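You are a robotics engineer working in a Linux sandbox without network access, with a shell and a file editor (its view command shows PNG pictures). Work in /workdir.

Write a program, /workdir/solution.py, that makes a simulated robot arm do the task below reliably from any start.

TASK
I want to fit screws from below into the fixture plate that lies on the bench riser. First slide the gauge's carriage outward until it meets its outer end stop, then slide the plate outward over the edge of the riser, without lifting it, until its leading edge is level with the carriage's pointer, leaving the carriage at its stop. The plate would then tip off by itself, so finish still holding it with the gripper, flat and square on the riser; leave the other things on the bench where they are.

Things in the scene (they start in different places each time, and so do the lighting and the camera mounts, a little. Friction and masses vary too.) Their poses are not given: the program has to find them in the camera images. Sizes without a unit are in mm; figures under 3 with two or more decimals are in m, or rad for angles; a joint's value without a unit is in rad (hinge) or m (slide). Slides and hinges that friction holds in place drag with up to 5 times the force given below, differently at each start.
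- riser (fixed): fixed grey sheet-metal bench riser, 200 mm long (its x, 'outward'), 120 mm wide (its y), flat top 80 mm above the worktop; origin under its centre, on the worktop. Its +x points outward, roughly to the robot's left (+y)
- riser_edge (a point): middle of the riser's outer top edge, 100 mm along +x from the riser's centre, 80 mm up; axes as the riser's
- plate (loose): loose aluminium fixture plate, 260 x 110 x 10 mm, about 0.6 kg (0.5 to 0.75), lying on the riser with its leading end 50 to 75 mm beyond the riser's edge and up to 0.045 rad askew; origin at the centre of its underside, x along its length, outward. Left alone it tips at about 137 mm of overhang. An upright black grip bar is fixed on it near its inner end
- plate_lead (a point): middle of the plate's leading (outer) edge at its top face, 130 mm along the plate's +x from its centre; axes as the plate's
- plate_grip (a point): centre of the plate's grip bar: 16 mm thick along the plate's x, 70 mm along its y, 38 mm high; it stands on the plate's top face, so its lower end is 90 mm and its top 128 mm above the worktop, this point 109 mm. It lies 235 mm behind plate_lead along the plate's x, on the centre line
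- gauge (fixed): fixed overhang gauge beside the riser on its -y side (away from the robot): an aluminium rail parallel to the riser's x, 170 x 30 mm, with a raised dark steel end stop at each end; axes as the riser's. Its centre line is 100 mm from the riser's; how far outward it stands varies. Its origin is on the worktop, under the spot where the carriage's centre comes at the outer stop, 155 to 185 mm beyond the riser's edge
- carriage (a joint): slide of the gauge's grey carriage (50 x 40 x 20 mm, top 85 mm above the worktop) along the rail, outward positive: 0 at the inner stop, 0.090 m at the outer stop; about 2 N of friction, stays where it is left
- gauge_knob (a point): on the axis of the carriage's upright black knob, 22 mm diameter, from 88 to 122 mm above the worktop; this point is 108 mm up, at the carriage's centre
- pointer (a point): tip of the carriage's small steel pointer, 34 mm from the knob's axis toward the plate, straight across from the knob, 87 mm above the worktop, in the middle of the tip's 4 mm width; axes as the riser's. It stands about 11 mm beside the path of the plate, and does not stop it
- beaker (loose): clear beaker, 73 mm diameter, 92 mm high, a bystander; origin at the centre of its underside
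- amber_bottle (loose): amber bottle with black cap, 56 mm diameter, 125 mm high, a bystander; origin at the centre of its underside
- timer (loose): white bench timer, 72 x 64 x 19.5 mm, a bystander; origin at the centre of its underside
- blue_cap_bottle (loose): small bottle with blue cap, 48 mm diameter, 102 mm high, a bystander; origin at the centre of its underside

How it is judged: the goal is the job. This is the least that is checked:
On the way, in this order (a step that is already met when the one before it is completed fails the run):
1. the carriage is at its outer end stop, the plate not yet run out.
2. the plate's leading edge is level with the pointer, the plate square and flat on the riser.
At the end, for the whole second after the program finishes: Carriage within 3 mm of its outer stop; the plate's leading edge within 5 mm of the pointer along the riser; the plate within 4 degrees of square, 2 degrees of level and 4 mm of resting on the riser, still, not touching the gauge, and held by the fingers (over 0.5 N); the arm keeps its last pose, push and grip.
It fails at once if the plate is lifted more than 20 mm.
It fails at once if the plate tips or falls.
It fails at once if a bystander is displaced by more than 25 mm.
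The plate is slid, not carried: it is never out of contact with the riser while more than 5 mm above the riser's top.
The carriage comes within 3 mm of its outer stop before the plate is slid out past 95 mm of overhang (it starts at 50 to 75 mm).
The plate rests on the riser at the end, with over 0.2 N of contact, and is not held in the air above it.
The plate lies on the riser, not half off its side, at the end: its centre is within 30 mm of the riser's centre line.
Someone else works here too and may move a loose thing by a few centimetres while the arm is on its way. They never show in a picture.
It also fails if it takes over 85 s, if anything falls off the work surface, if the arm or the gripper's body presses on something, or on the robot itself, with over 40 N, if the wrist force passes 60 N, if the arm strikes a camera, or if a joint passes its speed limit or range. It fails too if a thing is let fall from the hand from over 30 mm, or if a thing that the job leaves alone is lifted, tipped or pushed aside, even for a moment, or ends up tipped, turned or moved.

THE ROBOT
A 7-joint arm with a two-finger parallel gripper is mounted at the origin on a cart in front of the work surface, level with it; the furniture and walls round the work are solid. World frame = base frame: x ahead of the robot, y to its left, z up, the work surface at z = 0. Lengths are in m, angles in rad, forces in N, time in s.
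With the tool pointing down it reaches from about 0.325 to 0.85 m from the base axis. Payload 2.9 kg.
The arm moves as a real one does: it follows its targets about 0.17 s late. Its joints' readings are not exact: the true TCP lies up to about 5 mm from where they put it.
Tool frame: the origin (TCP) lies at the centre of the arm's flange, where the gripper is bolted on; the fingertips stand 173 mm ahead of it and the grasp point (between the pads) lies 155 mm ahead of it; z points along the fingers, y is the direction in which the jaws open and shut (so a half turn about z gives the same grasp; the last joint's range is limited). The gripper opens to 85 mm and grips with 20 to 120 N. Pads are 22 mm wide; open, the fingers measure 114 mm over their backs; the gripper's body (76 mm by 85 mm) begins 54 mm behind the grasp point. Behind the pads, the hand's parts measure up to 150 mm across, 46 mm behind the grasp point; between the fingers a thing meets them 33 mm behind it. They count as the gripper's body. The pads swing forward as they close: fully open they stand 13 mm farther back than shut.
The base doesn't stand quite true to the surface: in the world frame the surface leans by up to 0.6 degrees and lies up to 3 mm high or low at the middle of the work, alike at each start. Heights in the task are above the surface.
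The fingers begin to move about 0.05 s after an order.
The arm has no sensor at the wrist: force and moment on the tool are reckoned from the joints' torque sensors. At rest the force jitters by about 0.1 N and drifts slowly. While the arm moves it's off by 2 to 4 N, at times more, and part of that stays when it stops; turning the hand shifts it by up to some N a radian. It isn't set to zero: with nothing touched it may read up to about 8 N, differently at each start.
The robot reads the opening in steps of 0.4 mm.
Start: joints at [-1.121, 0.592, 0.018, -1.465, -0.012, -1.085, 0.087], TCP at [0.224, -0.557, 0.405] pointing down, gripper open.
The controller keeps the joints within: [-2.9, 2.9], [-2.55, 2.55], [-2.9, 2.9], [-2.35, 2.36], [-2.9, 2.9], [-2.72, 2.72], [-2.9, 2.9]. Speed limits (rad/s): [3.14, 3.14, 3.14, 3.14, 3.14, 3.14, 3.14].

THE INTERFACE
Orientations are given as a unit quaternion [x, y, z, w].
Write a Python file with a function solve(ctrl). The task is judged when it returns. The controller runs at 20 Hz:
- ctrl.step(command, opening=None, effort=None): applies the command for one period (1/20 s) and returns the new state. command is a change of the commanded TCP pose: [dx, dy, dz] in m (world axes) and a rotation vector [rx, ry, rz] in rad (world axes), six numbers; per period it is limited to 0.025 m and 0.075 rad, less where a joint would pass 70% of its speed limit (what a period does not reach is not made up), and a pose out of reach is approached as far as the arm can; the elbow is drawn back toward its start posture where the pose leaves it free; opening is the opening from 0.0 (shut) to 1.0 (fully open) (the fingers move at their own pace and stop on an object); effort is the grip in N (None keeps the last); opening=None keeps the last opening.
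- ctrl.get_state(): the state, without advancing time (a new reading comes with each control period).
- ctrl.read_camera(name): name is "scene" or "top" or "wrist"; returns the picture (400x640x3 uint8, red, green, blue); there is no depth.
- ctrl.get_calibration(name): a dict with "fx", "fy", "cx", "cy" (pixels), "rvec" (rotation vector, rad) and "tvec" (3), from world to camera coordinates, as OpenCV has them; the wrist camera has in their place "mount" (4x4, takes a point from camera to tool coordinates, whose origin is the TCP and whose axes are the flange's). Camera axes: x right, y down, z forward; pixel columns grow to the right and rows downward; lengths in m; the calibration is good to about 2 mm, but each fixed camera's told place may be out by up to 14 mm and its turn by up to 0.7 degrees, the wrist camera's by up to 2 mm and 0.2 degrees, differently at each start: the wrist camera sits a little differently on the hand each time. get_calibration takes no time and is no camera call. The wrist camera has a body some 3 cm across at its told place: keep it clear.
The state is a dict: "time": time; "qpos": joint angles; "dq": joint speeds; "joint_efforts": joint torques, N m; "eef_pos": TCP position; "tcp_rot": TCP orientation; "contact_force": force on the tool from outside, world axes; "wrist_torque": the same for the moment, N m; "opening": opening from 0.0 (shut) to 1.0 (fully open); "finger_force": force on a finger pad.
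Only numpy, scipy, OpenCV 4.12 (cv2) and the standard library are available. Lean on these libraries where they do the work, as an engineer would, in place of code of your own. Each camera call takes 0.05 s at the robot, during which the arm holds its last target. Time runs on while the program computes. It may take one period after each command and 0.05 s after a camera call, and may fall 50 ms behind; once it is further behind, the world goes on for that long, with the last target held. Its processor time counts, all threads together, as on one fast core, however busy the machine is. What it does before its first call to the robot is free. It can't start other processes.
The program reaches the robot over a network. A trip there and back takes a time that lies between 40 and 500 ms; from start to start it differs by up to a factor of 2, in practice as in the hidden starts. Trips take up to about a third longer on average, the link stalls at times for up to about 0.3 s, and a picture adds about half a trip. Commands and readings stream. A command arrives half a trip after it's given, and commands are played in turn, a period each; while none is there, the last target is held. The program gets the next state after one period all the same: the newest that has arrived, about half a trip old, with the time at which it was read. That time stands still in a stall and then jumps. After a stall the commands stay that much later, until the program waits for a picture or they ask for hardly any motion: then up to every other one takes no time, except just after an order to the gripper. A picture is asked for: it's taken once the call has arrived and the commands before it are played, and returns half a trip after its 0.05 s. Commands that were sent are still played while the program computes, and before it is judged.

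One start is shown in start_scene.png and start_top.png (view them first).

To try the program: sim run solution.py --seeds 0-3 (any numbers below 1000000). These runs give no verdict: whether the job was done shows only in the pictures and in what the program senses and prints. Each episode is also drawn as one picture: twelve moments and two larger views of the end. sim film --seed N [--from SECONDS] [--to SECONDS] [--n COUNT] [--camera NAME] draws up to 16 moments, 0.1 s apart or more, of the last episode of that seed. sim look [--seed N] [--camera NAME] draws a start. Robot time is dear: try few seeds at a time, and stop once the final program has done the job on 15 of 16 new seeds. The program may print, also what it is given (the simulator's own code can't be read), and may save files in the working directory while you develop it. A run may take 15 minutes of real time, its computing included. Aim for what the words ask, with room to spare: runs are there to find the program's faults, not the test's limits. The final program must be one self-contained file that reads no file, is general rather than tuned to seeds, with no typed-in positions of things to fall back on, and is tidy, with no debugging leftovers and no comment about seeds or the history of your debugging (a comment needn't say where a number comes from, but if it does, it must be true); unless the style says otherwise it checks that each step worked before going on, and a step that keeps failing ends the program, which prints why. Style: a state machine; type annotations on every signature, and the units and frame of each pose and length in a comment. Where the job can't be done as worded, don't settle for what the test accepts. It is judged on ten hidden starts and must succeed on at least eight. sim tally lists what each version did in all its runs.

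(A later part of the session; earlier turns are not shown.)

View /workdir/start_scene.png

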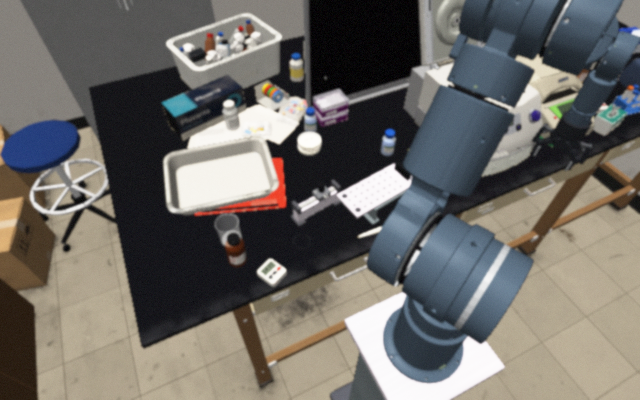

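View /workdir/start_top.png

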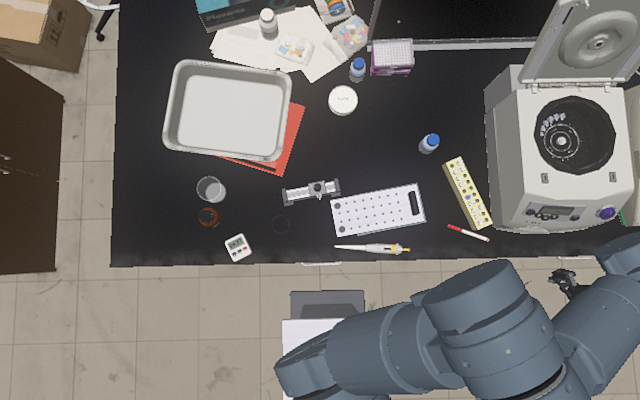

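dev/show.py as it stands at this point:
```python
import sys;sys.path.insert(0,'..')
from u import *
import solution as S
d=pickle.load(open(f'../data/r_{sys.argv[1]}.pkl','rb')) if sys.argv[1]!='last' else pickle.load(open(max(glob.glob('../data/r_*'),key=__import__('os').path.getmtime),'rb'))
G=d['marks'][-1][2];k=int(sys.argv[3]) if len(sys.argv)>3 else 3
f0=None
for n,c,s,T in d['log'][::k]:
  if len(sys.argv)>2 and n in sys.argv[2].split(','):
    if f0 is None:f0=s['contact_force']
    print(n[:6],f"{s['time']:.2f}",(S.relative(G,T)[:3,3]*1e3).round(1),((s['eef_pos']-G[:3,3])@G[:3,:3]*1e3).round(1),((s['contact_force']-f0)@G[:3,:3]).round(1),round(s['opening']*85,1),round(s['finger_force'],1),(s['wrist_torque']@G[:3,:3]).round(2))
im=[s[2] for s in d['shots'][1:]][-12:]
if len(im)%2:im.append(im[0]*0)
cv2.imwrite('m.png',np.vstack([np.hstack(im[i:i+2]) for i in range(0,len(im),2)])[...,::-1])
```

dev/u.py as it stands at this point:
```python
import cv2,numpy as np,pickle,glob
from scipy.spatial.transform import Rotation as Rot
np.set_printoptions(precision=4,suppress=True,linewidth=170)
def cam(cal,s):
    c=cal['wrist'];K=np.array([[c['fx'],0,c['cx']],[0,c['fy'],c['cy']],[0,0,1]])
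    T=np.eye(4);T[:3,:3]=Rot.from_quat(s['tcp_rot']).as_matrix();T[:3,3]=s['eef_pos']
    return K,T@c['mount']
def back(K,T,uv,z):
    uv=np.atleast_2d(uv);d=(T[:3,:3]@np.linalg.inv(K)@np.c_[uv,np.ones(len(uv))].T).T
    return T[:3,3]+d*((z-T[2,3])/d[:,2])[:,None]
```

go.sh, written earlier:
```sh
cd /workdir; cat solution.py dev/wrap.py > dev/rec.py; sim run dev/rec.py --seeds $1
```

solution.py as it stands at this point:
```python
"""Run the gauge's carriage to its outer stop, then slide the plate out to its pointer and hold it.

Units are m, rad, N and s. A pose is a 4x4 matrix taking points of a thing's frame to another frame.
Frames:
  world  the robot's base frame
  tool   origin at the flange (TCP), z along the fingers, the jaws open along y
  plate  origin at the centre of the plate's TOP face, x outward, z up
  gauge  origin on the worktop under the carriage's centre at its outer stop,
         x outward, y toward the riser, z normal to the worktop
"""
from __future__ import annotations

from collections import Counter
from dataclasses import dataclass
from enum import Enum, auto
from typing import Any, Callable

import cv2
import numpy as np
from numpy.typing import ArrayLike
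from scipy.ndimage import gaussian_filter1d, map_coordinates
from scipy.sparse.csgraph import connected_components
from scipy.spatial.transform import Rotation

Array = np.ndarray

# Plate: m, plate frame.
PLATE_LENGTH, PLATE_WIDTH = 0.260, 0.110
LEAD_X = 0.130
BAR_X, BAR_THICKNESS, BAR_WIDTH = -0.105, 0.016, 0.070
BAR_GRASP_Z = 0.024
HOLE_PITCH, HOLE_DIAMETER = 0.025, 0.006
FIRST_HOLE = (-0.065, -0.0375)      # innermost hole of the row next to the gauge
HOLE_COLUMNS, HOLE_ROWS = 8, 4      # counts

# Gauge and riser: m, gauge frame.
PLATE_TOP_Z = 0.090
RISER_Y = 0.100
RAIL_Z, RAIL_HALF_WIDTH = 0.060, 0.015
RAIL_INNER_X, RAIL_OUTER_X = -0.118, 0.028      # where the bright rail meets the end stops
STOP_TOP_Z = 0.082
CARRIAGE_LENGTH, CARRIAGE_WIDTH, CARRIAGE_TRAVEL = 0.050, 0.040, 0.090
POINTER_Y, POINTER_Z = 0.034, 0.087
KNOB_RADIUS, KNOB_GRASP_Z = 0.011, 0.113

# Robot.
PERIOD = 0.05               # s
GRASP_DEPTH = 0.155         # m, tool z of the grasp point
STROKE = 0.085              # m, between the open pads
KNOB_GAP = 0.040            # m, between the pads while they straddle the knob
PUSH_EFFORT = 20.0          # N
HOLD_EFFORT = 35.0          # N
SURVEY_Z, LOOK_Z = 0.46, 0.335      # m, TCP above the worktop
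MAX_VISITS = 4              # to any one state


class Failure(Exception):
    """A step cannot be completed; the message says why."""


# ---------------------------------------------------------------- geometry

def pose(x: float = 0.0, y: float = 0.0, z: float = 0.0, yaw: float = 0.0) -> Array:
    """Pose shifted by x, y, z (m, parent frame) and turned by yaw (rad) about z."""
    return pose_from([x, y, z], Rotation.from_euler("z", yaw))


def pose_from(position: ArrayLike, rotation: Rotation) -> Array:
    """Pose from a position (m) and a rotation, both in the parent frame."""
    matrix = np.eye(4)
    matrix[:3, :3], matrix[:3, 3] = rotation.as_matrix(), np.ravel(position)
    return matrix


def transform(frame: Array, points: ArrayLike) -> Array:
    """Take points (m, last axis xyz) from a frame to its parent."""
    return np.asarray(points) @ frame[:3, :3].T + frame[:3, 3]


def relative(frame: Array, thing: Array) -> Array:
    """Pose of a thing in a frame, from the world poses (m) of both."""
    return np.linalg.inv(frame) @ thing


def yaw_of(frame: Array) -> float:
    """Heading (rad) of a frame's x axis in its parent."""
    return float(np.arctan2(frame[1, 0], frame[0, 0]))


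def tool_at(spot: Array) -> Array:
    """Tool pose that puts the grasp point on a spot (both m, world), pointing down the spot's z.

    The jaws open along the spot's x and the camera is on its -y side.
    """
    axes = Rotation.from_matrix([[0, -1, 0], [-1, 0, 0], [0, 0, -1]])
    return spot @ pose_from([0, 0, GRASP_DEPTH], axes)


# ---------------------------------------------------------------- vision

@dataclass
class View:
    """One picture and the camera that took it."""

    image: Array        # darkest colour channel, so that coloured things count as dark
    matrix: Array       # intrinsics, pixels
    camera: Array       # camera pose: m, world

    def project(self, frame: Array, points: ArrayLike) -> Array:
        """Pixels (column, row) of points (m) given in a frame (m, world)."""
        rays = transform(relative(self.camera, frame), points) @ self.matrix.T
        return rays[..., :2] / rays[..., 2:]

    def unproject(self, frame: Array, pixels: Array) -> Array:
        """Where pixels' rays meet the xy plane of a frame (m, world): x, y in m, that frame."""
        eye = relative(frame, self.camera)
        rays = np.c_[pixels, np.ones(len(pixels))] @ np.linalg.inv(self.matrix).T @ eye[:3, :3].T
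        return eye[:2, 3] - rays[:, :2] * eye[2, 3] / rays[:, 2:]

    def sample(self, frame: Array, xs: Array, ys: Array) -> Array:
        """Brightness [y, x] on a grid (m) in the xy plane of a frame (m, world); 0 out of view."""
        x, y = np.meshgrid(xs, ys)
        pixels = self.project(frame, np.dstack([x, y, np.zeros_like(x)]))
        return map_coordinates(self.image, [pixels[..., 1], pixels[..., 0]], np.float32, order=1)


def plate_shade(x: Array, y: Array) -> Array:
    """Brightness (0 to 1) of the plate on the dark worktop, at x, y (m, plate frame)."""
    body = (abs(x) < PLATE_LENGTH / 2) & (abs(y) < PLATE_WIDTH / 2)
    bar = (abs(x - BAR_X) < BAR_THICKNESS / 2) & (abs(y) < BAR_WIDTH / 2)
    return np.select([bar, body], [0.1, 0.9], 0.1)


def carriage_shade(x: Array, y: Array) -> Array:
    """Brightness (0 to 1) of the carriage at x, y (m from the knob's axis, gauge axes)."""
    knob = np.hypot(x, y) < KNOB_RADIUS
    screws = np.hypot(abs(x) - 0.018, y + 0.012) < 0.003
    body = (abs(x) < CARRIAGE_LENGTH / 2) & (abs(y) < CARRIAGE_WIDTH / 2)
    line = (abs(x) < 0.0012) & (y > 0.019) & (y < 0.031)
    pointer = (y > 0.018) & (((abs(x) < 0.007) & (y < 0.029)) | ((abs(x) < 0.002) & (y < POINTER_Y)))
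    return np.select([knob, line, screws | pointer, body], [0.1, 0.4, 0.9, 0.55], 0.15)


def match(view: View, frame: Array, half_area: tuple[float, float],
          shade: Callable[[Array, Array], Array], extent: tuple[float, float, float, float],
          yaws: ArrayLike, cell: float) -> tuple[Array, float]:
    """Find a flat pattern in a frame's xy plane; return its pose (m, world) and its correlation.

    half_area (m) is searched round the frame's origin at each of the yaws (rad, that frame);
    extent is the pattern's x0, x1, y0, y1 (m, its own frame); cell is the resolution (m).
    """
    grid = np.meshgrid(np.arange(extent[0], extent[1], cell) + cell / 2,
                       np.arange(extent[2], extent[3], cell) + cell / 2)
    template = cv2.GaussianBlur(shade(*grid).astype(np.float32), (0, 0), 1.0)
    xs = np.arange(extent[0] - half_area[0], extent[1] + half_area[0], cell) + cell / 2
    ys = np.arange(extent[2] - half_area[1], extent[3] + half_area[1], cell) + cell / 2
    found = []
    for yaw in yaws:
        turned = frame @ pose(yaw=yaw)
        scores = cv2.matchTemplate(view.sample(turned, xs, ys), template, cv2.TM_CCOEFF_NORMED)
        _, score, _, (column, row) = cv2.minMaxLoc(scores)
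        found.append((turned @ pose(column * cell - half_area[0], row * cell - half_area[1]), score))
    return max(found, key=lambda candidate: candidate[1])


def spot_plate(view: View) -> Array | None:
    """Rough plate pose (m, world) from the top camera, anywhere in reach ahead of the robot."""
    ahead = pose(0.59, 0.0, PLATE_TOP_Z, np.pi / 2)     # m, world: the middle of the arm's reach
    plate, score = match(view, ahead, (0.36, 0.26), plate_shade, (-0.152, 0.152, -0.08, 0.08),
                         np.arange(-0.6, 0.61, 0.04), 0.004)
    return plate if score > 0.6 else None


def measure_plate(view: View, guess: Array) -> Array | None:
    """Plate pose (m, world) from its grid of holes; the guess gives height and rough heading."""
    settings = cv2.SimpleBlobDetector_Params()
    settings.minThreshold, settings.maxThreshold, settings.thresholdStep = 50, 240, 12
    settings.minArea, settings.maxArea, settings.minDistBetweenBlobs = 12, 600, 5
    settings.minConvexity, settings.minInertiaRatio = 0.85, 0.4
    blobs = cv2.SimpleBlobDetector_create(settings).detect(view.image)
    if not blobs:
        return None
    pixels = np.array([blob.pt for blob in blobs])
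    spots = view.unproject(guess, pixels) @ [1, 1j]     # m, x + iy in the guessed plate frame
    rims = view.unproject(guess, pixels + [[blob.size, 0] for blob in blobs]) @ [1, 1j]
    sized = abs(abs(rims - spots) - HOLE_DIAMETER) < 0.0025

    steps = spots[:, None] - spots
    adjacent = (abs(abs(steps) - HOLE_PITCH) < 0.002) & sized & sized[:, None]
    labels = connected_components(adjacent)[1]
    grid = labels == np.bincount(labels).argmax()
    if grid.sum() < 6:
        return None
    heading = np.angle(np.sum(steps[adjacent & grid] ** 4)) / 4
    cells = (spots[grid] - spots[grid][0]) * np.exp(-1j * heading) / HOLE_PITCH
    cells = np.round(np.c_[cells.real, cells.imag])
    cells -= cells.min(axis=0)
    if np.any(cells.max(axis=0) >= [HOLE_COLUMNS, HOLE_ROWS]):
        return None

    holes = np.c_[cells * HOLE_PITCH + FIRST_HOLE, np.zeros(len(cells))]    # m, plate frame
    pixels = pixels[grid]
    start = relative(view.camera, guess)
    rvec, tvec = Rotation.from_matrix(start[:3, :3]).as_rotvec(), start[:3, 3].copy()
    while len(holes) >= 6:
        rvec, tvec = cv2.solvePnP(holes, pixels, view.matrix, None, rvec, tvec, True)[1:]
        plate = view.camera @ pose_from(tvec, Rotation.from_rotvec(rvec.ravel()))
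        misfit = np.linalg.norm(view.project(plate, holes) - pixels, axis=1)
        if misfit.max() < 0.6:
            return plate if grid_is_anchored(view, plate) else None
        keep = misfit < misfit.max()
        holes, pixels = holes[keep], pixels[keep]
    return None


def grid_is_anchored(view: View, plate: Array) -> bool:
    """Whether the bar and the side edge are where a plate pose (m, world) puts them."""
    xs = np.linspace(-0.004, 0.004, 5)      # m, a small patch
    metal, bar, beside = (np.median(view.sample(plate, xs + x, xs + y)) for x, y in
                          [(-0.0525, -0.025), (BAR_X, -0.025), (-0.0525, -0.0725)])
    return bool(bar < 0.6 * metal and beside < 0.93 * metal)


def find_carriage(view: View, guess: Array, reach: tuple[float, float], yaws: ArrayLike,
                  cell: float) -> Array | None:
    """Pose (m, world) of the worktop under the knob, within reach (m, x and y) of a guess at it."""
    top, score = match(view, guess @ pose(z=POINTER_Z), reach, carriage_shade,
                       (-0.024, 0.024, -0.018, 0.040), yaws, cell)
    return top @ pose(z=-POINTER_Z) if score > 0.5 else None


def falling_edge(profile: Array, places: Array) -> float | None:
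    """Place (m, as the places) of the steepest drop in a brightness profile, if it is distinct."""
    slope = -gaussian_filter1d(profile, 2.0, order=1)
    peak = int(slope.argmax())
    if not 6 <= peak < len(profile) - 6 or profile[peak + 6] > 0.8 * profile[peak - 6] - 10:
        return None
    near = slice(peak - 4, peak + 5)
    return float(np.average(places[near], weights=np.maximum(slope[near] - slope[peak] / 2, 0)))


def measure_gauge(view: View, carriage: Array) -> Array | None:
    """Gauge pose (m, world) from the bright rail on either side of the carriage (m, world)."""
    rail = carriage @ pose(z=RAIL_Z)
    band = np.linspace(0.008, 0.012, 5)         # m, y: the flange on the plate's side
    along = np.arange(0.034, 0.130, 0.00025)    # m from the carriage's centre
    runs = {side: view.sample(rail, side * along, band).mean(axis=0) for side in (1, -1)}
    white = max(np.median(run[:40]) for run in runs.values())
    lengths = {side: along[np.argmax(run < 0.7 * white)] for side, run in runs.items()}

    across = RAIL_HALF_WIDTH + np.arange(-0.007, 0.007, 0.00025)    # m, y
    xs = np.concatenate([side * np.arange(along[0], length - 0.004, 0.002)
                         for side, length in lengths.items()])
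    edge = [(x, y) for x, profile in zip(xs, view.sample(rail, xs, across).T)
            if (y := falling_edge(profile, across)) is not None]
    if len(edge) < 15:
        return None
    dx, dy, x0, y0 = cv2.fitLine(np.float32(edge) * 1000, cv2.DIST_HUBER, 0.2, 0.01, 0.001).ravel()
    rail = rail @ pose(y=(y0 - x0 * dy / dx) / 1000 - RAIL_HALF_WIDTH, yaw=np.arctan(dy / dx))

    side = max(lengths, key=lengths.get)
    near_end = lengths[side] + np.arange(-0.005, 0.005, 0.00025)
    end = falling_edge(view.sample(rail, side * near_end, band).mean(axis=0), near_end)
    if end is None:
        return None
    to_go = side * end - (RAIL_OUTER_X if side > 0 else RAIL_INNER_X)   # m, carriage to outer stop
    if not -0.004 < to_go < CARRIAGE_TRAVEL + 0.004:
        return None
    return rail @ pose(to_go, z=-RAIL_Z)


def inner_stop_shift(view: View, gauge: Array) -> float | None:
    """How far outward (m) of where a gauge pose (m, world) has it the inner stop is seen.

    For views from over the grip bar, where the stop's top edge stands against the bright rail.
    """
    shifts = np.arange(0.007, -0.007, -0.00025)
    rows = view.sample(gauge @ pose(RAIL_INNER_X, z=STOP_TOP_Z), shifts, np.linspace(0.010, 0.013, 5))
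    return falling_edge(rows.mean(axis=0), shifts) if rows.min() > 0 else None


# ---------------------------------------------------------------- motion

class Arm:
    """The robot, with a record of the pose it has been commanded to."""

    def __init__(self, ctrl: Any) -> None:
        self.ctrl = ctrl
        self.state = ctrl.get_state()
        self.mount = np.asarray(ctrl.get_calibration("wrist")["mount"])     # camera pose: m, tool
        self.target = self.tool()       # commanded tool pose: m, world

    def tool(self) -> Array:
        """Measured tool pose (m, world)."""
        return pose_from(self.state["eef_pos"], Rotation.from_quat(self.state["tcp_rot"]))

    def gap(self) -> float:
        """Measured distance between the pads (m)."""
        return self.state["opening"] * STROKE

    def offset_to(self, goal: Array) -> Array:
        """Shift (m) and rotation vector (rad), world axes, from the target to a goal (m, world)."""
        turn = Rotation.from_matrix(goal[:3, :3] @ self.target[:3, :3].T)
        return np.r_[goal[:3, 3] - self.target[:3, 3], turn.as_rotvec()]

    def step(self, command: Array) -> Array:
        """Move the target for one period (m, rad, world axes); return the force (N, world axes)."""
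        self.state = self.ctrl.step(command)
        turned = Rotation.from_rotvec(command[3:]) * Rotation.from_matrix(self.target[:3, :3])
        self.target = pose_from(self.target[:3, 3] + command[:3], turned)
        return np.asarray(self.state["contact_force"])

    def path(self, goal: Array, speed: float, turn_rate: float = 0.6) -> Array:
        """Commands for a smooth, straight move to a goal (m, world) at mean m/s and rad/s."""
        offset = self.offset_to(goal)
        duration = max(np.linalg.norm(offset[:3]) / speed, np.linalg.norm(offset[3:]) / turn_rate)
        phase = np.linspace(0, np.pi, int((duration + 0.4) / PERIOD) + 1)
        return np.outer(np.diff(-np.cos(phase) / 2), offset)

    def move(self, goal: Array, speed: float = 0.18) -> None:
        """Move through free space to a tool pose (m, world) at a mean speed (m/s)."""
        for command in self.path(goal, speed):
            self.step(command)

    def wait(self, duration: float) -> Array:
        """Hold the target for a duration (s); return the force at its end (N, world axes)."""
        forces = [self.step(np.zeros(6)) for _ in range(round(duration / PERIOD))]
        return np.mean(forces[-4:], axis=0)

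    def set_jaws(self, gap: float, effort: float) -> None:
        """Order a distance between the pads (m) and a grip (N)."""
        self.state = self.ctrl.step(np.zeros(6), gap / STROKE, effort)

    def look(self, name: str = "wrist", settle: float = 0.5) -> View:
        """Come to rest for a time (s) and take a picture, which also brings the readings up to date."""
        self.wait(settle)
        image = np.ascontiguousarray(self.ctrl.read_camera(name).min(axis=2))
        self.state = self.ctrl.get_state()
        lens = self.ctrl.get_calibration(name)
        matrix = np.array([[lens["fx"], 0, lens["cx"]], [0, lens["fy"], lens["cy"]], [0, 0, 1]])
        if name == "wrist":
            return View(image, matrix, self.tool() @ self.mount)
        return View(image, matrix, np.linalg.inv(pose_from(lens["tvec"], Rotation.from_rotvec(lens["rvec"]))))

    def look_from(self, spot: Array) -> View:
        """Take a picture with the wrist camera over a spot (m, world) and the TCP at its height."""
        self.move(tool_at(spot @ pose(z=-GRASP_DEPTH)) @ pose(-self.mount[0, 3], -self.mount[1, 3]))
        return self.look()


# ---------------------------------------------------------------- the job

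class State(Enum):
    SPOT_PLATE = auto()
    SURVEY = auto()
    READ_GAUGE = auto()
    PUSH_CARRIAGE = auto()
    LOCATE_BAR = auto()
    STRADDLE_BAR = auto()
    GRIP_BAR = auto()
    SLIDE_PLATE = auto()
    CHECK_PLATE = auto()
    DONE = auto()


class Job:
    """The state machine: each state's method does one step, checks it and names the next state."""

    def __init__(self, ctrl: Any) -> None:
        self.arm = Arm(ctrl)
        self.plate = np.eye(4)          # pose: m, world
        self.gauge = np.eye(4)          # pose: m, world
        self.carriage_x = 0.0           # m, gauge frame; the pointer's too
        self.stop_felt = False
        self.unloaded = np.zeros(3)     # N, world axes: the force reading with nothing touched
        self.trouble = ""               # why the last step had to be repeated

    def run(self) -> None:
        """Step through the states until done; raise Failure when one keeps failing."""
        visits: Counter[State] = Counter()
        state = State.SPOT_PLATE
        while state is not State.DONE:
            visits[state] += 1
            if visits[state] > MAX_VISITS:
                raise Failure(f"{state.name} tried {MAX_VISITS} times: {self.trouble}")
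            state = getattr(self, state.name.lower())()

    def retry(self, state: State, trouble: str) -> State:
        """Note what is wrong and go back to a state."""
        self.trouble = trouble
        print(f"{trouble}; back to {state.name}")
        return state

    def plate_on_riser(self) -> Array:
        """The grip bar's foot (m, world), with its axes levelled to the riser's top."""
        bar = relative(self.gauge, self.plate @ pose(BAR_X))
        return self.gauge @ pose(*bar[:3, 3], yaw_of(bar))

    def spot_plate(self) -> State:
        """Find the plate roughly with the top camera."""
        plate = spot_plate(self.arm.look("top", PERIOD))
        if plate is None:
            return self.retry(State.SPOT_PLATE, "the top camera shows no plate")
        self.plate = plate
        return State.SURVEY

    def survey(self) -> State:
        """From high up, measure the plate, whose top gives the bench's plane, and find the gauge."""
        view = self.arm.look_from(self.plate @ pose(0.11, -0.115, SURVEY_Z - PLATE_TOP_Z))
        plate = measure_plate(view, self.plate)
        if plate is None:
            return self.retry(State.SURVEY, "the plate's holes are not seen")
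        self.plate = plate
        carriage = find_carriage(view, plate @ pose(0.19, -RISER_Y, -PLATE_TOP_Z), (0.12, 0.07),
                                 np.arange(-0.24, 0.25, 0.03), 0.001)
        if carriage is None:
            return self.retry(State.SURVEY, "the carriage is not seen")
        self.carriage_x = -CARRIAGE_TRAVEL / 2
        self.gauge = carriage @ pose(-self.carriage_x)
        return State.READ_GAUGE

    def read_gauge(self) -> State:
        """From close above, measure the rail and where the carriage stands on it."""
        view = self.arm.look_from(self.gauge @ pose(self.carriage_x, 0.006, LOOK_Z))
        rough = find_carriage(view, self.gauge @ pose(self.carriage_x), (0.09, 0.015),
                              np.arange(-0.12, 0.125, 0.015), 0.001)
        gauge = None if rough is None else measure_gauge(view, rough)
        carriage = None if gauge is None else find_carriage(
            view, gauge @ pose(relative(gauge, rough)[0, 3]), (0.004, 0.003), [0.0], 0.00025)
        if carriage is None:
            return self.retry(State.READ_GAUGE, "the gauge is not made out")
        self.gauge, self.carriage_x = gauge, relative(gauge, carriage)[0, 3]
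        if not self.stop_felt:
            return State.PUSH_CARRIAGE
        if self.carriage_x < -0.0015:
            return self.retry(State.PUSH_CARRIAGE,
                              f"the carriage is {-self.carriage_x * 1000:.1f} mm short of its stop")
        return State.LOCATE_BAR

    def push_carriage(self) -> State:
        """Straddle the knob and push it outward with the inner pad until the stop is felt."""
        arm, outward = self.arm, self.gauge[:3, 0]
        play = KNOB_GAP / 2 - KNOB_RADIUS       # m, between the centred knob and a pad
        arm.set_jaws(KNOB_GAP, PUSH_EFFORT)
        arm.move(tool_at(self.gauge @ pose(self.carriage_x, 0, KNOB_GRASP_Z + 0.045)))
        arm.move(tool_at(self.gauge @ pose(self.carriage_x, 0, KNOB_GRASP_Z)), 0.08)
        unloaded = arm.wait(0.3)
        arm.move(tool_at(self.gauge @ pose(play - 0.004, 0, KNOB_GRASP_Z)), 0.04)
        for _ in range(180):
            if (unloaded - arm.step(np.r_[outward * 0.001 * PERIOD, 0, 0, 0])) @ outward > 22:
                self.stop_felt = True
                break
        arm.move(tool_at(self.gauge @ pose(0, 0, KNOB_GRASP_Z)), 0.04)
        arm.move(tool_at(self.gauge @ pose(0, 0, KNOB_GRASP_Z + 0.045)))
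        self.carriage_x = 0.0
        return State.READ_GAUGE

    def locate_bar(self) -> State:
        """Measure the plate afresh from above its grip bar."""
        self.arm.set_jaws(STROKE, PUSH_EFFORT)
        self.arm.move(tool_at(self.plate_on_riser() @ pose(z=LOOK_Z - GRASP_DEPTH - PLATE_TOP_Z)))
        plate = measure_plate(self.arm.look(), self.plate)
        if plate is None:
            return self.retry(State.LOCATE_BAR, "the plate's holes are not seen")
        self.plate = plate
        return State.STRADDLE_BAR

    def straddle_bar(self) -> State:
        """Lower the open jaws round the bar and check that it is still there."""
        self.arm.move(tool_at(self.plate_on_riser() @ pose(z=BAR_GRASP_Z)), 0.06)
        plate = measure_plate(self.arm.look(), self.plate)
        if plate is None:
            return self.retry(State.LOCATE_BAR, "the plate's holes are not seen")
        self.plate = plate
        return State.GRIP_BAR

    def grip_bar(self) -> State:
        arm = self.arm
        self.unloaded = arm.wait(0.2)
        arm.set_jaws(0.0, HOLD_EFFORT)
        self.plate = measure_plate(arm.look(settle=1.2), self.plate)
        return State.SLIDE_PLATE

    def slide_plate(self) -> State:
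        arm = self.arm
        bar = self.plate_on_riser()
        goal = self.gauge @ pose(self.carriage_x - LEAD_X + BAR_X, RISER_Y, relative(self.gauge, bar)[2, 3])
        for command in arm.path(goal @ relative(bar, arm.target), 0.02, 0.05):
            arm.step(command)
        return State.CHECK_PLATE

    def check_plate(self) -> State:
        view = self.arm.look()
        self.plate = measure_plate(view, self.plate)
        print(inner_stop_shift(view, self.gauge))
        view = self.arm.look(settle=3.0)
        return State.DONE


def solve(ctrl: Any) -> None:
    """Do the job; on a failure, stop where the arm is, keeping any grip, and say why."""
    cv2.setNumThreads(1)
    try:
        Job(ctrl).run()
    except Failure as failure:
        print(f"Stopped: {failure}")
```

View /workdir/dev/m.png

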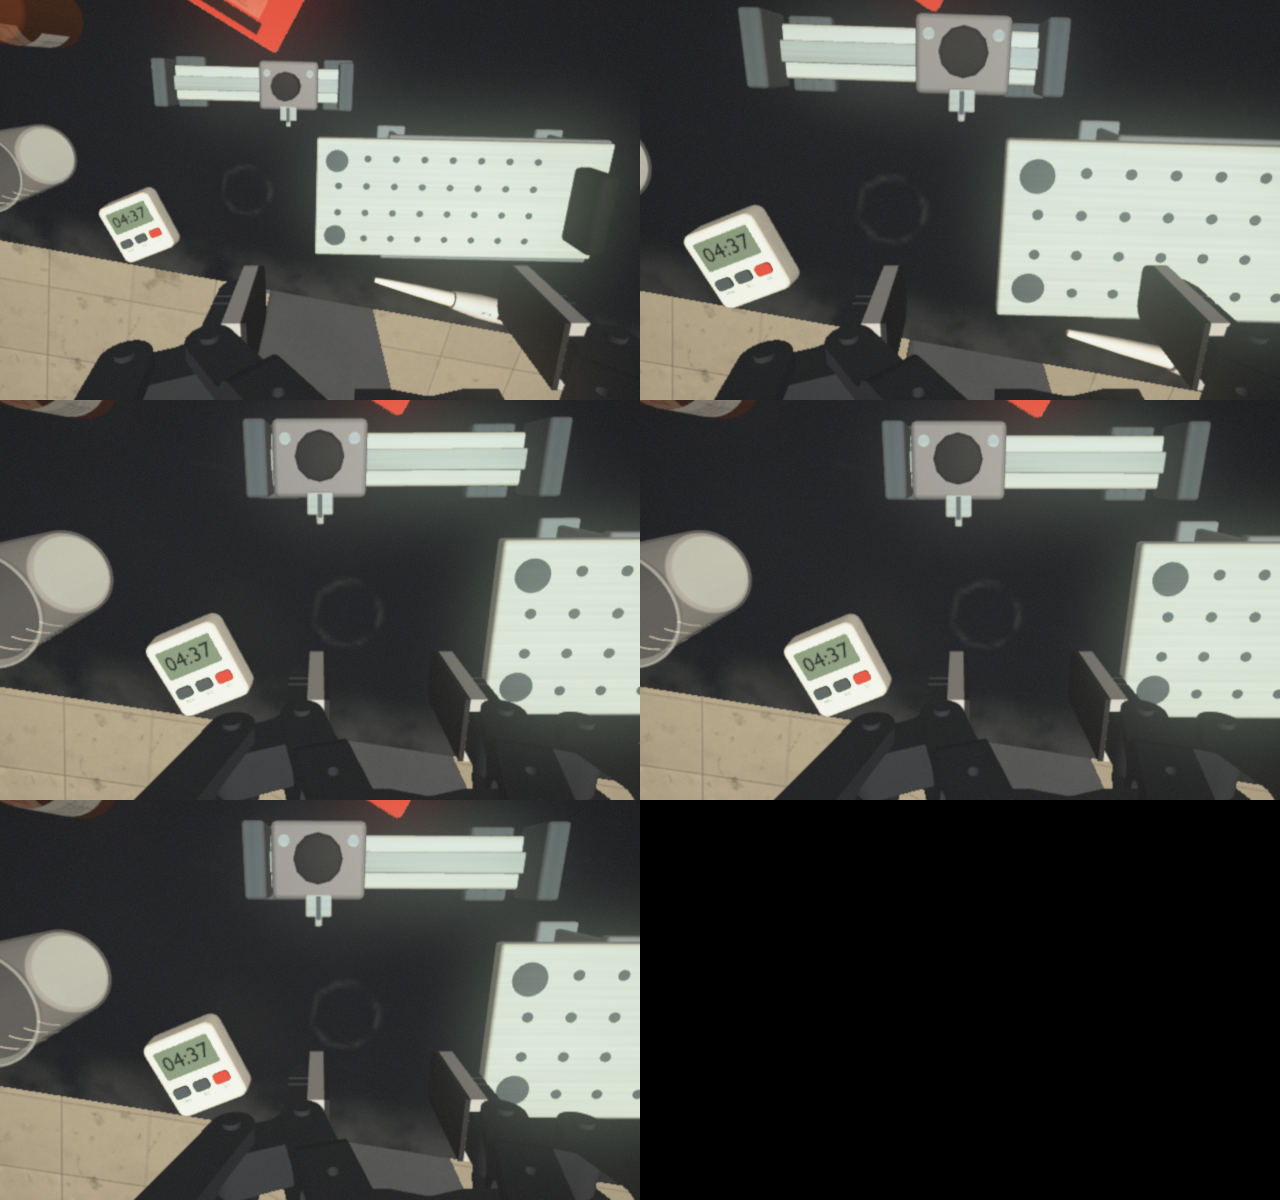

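```bash
cd /workdir; python3 - <<'E'
s=open('solution.py').read()
a=s.index("        arm.move(tool_at(self.gauge @ pose(play - 0.004");b=s.index("        arm.move(tool_at(self.gauge @ pose(0, 0, KNOB_GRASP_Z)), 0.04)")
s=s[:a]+'''        arm.move(tool_at(self.gauge @ pose(play, 0, KNOB_GRASP_Z)), 0.04)
        for _ in range(round(CREEP_LIMIT / CREEP_SPEED / PERIOD)):
            force = arm.step(np.r_[outward * CREEP_SPEED * PERIOD, 0, 0, 0])
            if (unloaded - force) @ outward > STOP_FORCE:
                break
'''+s[b:]
s=s.replace('''        self.carriage_x = 0.0
        return State.READ''','''        self.carriage_x, self.pushed = 0.0, True
        return State.READ''').replace('stop_felt','pushed').replace("self.carriage_x, 0.006, LOOK_Z","self.carriage_x, -0.008, LOOK_Z")
s=s.replace("HOLD_EFFORT =","""CREEP_SPEED = 0.003         # m/s, onto the end stop
CREEP_LIMIT = 0.009         # m of target travel past the expected stop; the arm gives way
STOP_FORCE = 16.0           # N, more than the carriage can drag
HOLD_EFFORT =""",1)
open('solution.py','w').write(s)
E
bash dev/go.sh 0;cd dev; python3 show.py last grip_bar,slide_plate,check_plate 5
```

View /workdir/dev/m.png

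```text
seed 0: ran (37.53 s, 0.19 s of it while the program computed)
  peaks (forces smoothed over 0.04 s; joint_speed as a share of its limit): {'wrist_N': 13.4, 'joint_speed': 0.14}
  printed:
      5.3 survey         car -45.0 lead [-105.8  100.    90. ] mrad [  0.   0. -90.] F [-1.1  7.2 -5.1] gap 84.9 ff 0
      7.7 read_gauge     car -51.4 lead [-114.1   96.6   90. ] mrad [  0.    0.  -45.2] F [ 0.2  4.8 -5.4] gap 84.9 ff 0
     16.1 push_carriage  car 0.0 lead [-114.1   96.6   90. ] mrad [  0.    0.  -45.2] F [-0.5  6.5 -6. ] gap 40.0 ff 0
     17.9 read_gauge     car 0.7 lead [-113.1   97.2   90. ] mrad [  0.    0.  -47.5] F [-3.3  7.5 -7.3] gap 40.0 ff 0
     21.1 locate_bar     car 0.7 lead [-114.3   96.7   91. ] mrad [  2.    0.6 -48.5] F [-0.2  6.2 -4.3] gap 84.9 ff 0
     23.5 straddle_bar   car 0.7 lead [-113.9   95.6   91.2] mrad [ -0.7   0.4 -47.2] F [-1.5  6.7 -3.8] gap 84.9 ff 0
     25.5 grip_bar       car 0.7 lead [-115.4   95.6   91.2] mrad [ -0.4   1.1 -45.9] F [-1.  -0.6  1.7] gap 15.5 ff 36
     31.7 slide_plate    car 0.7 lead [-115.4   95.6   91.2] mrad [ -0.4   1.1 -45.9] F [ 0.  -0.4 -7.8] gap 15.5 ff 35
    0.002168683877563167
     36.1 check_plate    car 0.7 lead [-1.2 99.6 90.3] mrad [-1.9  7.9 -2.4] F [ 0.4 -1.2 -5.7] gap 15.5 ff 35
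    tag 50806
seed 0 drawn, picture: /workdir/pics/film_6_0.png
1 run
grip_b 23.81 [-349.   108.1  270.2] [-350.2  109.2  270.8] [0. 0. 0.] 84.9 0.0 [1.19 0.51 0.27]
grip_b 24.06 [-349.   108.1  270.2] [-350.1  109.3  270.3] [-0.2 -0.9 -1.5] 84.9 0.0 [1.06 0.59 0.23]
grip_b 24.31 [-349.   108.1  270.2] [-350.1  109.4  269.8] [-0.4 -1.8 -1. ] 56.2 0.0 [0.9  0.59 0.2 ]
grip_b 24.55 [-349.   108.1  270.2] [-349.8  109.4  269.8] [ 4.3 -0.6  4.8] 18.9 2.7 [ 1.11 -0.52  0.29]
grip_b 24.82 [-349.   108.1  270.2] [-350.   109.3  269.9] [ 1.3 -0.4  2.3] 15.5 36.4 [1.14 0.46 0.3 ]
slide_ 25.54 [-349.   108.1  270.2] [-348.5  109.   269.9] [ 0.7 -1.1  1. ] 15.5 36.3 [1.08 0.72 0.24]
slide_ 25.82 [-348.5  108.1  270.2] [-348.6  109.4  269.9] [ 2.1 -1.4  0. ] 15.5 36.0 [0.99 0.39 0.23]
slide_ 26.06 [-347.1  108.   270.2] [-348.9  109.5  269.9] [ 2.2 -1.5  0. ] 15.5 35.9 [0.95 0.26 0.23]
slide_ 26.32 [-344.8  107.9  270.2] [-349.   109.5  270. ] [-0.7 -0.1 -4.1] 15.5 35.4 [1.21 0.8  0.27]
slide_ 26.54 [-341.6  107.7  270.2] [-347.2  108.7  270.2] [-0.9  0.4 -5. ] 15.5 35.3 [1.39 1.02 0.31]
slide_ 26.78 [-337.6  107.5  270.2] [-344.8  108.2  270.3] [-2.1 -0.4 -5.9] 15.5 35.3 [1.27 1.22 0.25]
slide_ 26.92 [-332.8  107.2  270.2] [-343.2  107.9  270.3] [-2.2  0.1 -6.4] 15.5 35.3 [1.33 1.27 0.26]
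slide_ 27.32 [-327.4  106.9  270.2] [-337.5  106.7  270.3] [ 1.1 -1.1 -7.6] 15.5 35.3 [1.16 0.82 0.25]
slide_ 27.53 [-321.4  106.6  270.2] [-335.7  107.5  269.9] [-0.5 -1.1  0.8] 15.5 36.2 [1.11 0.66 0.21]
slide_ 27.82 [-314.8  106.2  270.2] [-329.   107.9  269.9] [-1.   0.6 -4. ] 15.5 35.6 [1.39 1.01 0.3 ]
slide_ 28.07 [-307.9  105.8  270.2] [-322.9  107.5  270.1] [-0.  -0.2 -5.5] 15.5 35.3 [1.26 0.88 0.29]
slide_ 28.32 [-300.7  105.5  270.2] [-316.9  107.3  270.4] [ 0.3  0.1 -6.8] 15.5 35.2 [1.28 1.01 0.28]
slide_ 28.42 [-293.4  105.   270.2] [-314.1  107.1  270.4] [ 0.7 -0.8 -6.6] 15.5 35.2 [1.12 0.98 0.25]
slide_ 28.78 [-286.   104.6  270.2] [-303.8  106.5  270.4] [ 2.5 -0.8 -7.2] 15.5 35.2 [1.15 0.72 0.27]
slide_ 29.04 [-278.7  104.2  270.2] [-297.6  106.1  270.5] [ 0.  -0.1 -8.4] 15.5 35.1 [1.28 1.24 0.27]
slide_ 29.32 [-271.6  103.9  270.2] [-289.5  105.6  270.5] [ 0.1 -0.7 -8.5] 15.5 35.1 [1.18 1.28 0.27]
slide_ 29.55 [-264.8  103.5  270.2] [-282.5  105.2  270.5] [ 1.   1.2 -9. ] 15.5 35.1 [1.47 1.15 0.36]
slide_ 29.82 [-258.5  103.1  270.2] [-275.   104.8  270.5] [ 2.4  0.6 -9.2] 15.5 35.1 [1.35 0.95 0.34]
slide_ 30.03 [-252.6  102.8  270.2] [-268.8  104.5  270.5] [ 0.7 -1.  -7.8] 15.5 35.2 [1.07 1.14 0.24]
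slide_ 30.15 [-247.5  102.5  270.2] [-265.7  104.3  270.5] [ 1.  -0.9 -7.3] 15.5 35.2 [1.07 1.04 0.25]
slide_ 30.57 [-243.   102.3  270.2] [-255.5  103.7  270.5] [-0.3 -1.4 -8.4] 15.5 35.2 [1.01 1.32 0.21]
slide_ 30.79 [-239.3  102.1  270.2] [-250.6  103.4  270.6] [ 0.9 -0.7 -6.7] 15.5 35.2 [1.11 1.05 0.27]
slide_ 31.05 [-236.4  101.9  270.2] [-245.4  103.3  270.5] [-0.5 -0.7 -8. ] 15.5 35.2 [1.1  1.36 0.24]
slide_ 31.31 [-234.5  101.8  270.2] [-241.2  103.1  270.5] [ 0.6 -2.3 -9. ] 15.5 35.2 [0.89 1.24 0.18]
slide_ 31.57 [-233.4  101.8  270.2] [-237.9  103.   270.5] [ 0.3 -0.3 -8.1] 15.5 35.2 [1.2  1.22 0.28]
check_ 31.82 [-233.3  101.7  270.2] [-235.6  102.9  270.5] [ 0.1 -0.5 -7.4] 15.5 35.2 [1.18 1.23 0.26]
check_ 32.07 [-233.3  101.7  270.2] [-234.1  102.9  270.5] [ 0.4 -1.2 -7.7] 15.5 35.2 [1.04 1.17 0.23]
check_ 32.76 [-233.3  101.7  270.2] [-234.2  103.   270.7] [ 0.3 -0.7 -7.1] 15.5 35.2 [1.11 1.17 0.26]
check_ 33.02 [-233.3  101.7  270.2] [-234.2  103.   270.7] [ 0.3 -0.1 -7. ] 15.5 35.2 [1.17 1.15 0.29]
check_ 33.25 [-233.3  101.7  270.2] [-234.2  103.   270.7] [ 0.5 -0.4 -6.8] 15.5 35.2 [1.16 1.15 0.27]
check_ 33.51 [-233.3  101.7  270.2] [-234.2  103.   270.7] [ 0.6 -0.3 -6.7] 15.5 35.2 [1.15 1.13 0.27]
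check_ 33.75 [-233.3  101.7  270.2] [-234.1  102.2  271. ] [ 1.1 -0.5 -7.7] 15.5 35.2 [1.19 1.04 0.27]
check_ 33.97 [-233.3  101.7  270.2] [-234.1  102.   271.2] [ 0.5  0.4 -7.2] 15.5 35.2 [1.27 1.11 0.31]
check_ 34.27 [-233.3  101.7  270.2] [-234.1  102.1  271.1] [ 0.8  0.1 -7.2] 15.5 35.2 [1.27 1.11 0.31]
check_ 34.51 [-233.3  101.7  270.2] [-233.4  102.1  271.1] [-0.4 -0.3 -6.7] 15.5 35.1 [1.19 1.24 0.26]
check_ 34.73 [-233.3  101.7  270.2] [-233.4  102.1  271.1] [ 0.2 -0.3 -6.4] 15.5 35.1 [1.17 1.11 0.28]
check_ 35.02 [-233.3  101.7  270.2] [-233.2  102.1  271.1] [ 0.3 -0.4 -7.1] 15.5 35.2 [1.16 1.15 0.26]
check_ 35.27 [-233.3  101.7  270.2] [-233.1  102.1  271.1] [ 0.3 -0.5 -7.3] 15.5 35.2 [1.17 1.18 0.27]
check_ 35.52 [-233.3  101.7  270.2] [-233.2  102.1  271.1] [ 0.1 -0.5 -7.5] 15.5 35.2 [1.15 1.23 0.26]
```

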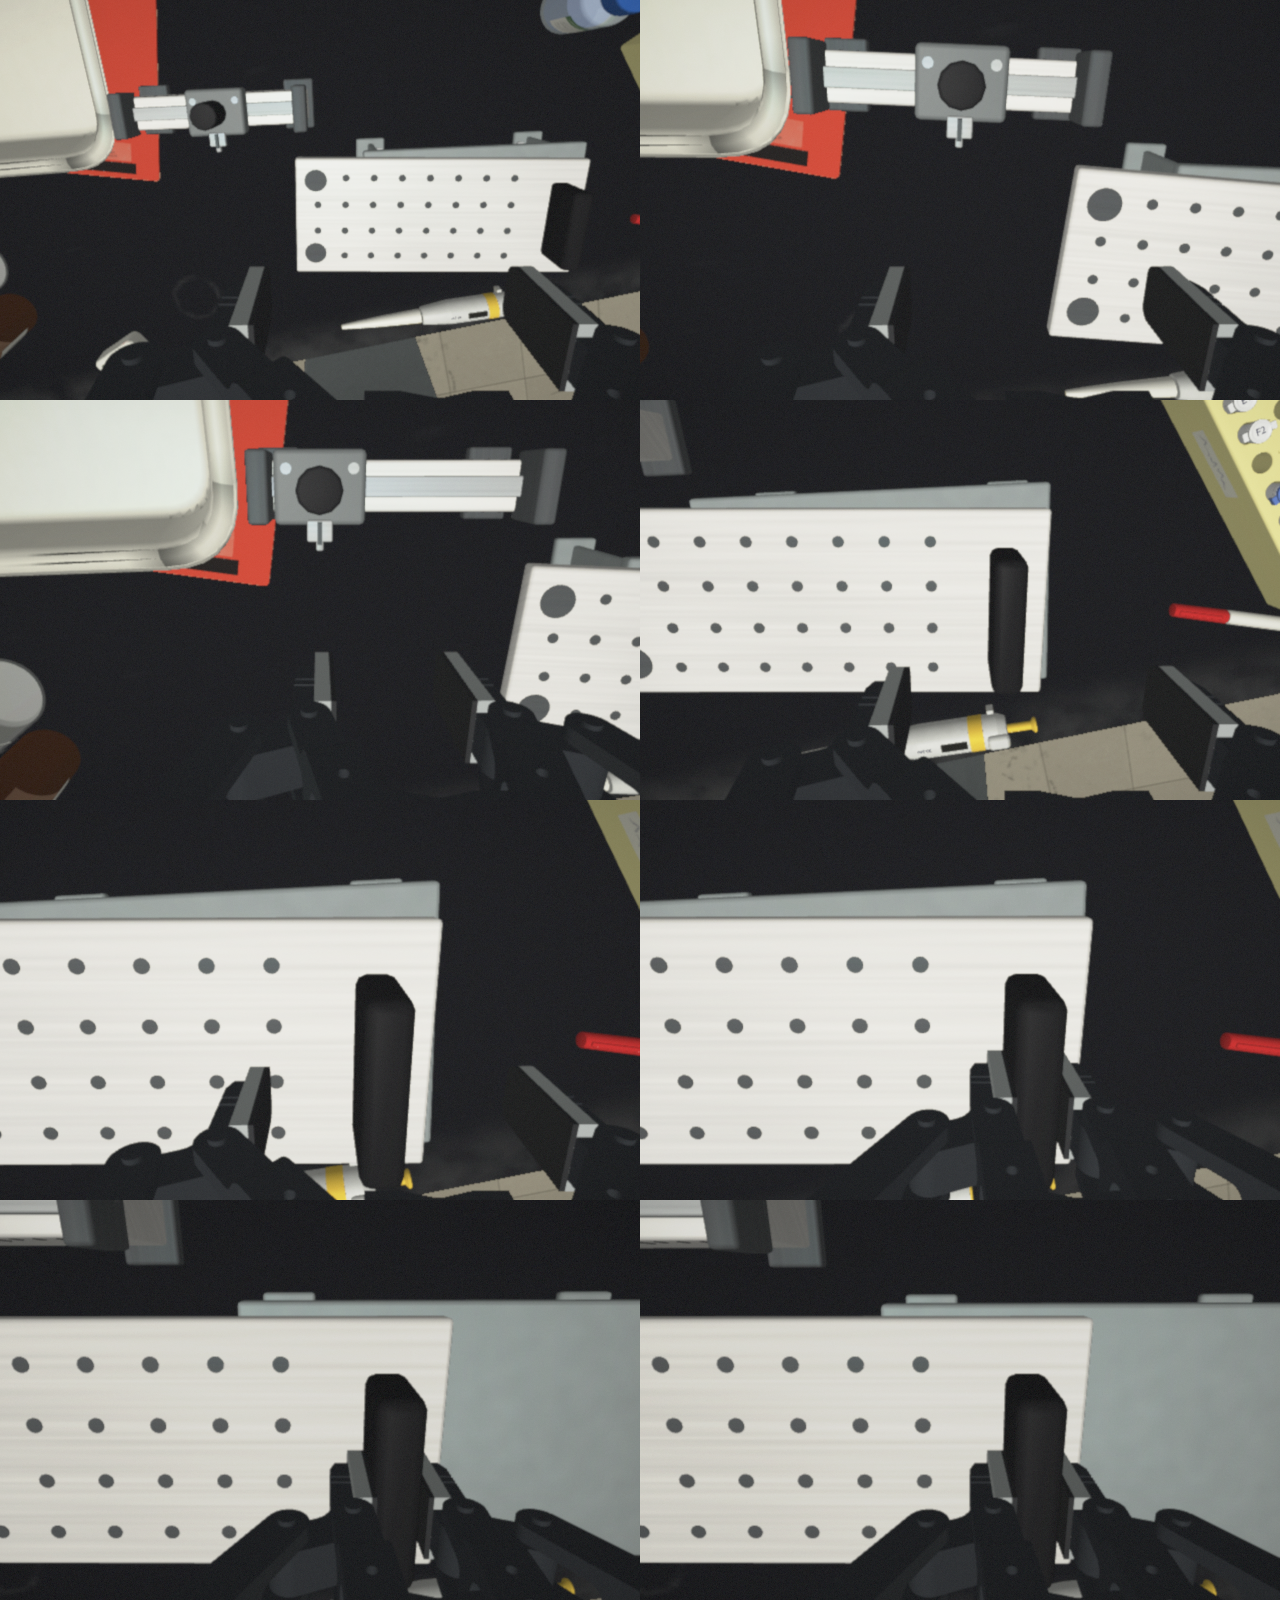

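```bash
cd /workdir/dev; cat > g3.py <<'E'
import sys;sys.path.insert(0,'..')
from u import *
import solution as S
A=[];b=[]
for f in glob.glob('../data/r_*'):
  d=pickle.load(open(f,'rb'))
  sh=[s for s in d['shots'] if s[0]=='read_gauge'];mk=[m for m in d['marks'] if m[0]=='read_gauge']
  for s,m in zip(sh,mk):
    V=S.View(s[2].min(2),*cam(d['cal'],s[3]));G=m[2];c=S.relative(G,V.camera)[:3,3]*1e3
    o=[]
    for z,x0,sg in((.06,-.118,-1),(.06,.028,1),(.082,-.130,-1),(.082,.040,1)):
      xs=x0+sg*np.arange(-.006,.006,.00025)
      e=S.falling_edge(V.sample(G@S.pose(z=z),xs,np.linspace(.008,.012,9)).mean(0),xs);o.append(e and round(e*1e3,2))
    ys=.02+np.arange(-.006,.006,.00025);w=[S.falling_edge(V.sample(G@S.pose(z=.082),np.linspace(-.128,-.124,9),sg*ys).mean(1),sg*ys) for sg in(1,-1)]
    print(c.round(1),o,w)
E
python3 g3.py
```

```text
[-73.4   8.2 303.2] [-117.74, 28.0, -129.76, 40.47] [0.019802323361022958, -0.019892924419066725]
[  0.5   8.  306.1] [-118.0, 29.18, -130.76, 40.75] [0.020546563400870257, -0.019419006056213592]
[ -0.2   6.7 306. ] [-118.0, 29.26, -130.75, 40.83] [0.020659813127803222, -0.01937934754246067]
[ -0.2   6.8 306.1] [-118.01, 29.24, -130.82, 40.85] [0.020694352074829905, -0.019374799746122287]
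[-49.9  -5.7 303.2] [-118.02, 28.01, -130.02, None] [0.020224665981778498, -0.019443002979827418]
[  0.2  -7.1 305.9] [-118.0, 29.0, -130.57, 40.48] [0.020407728659693997, -0.019499331557758685]
```

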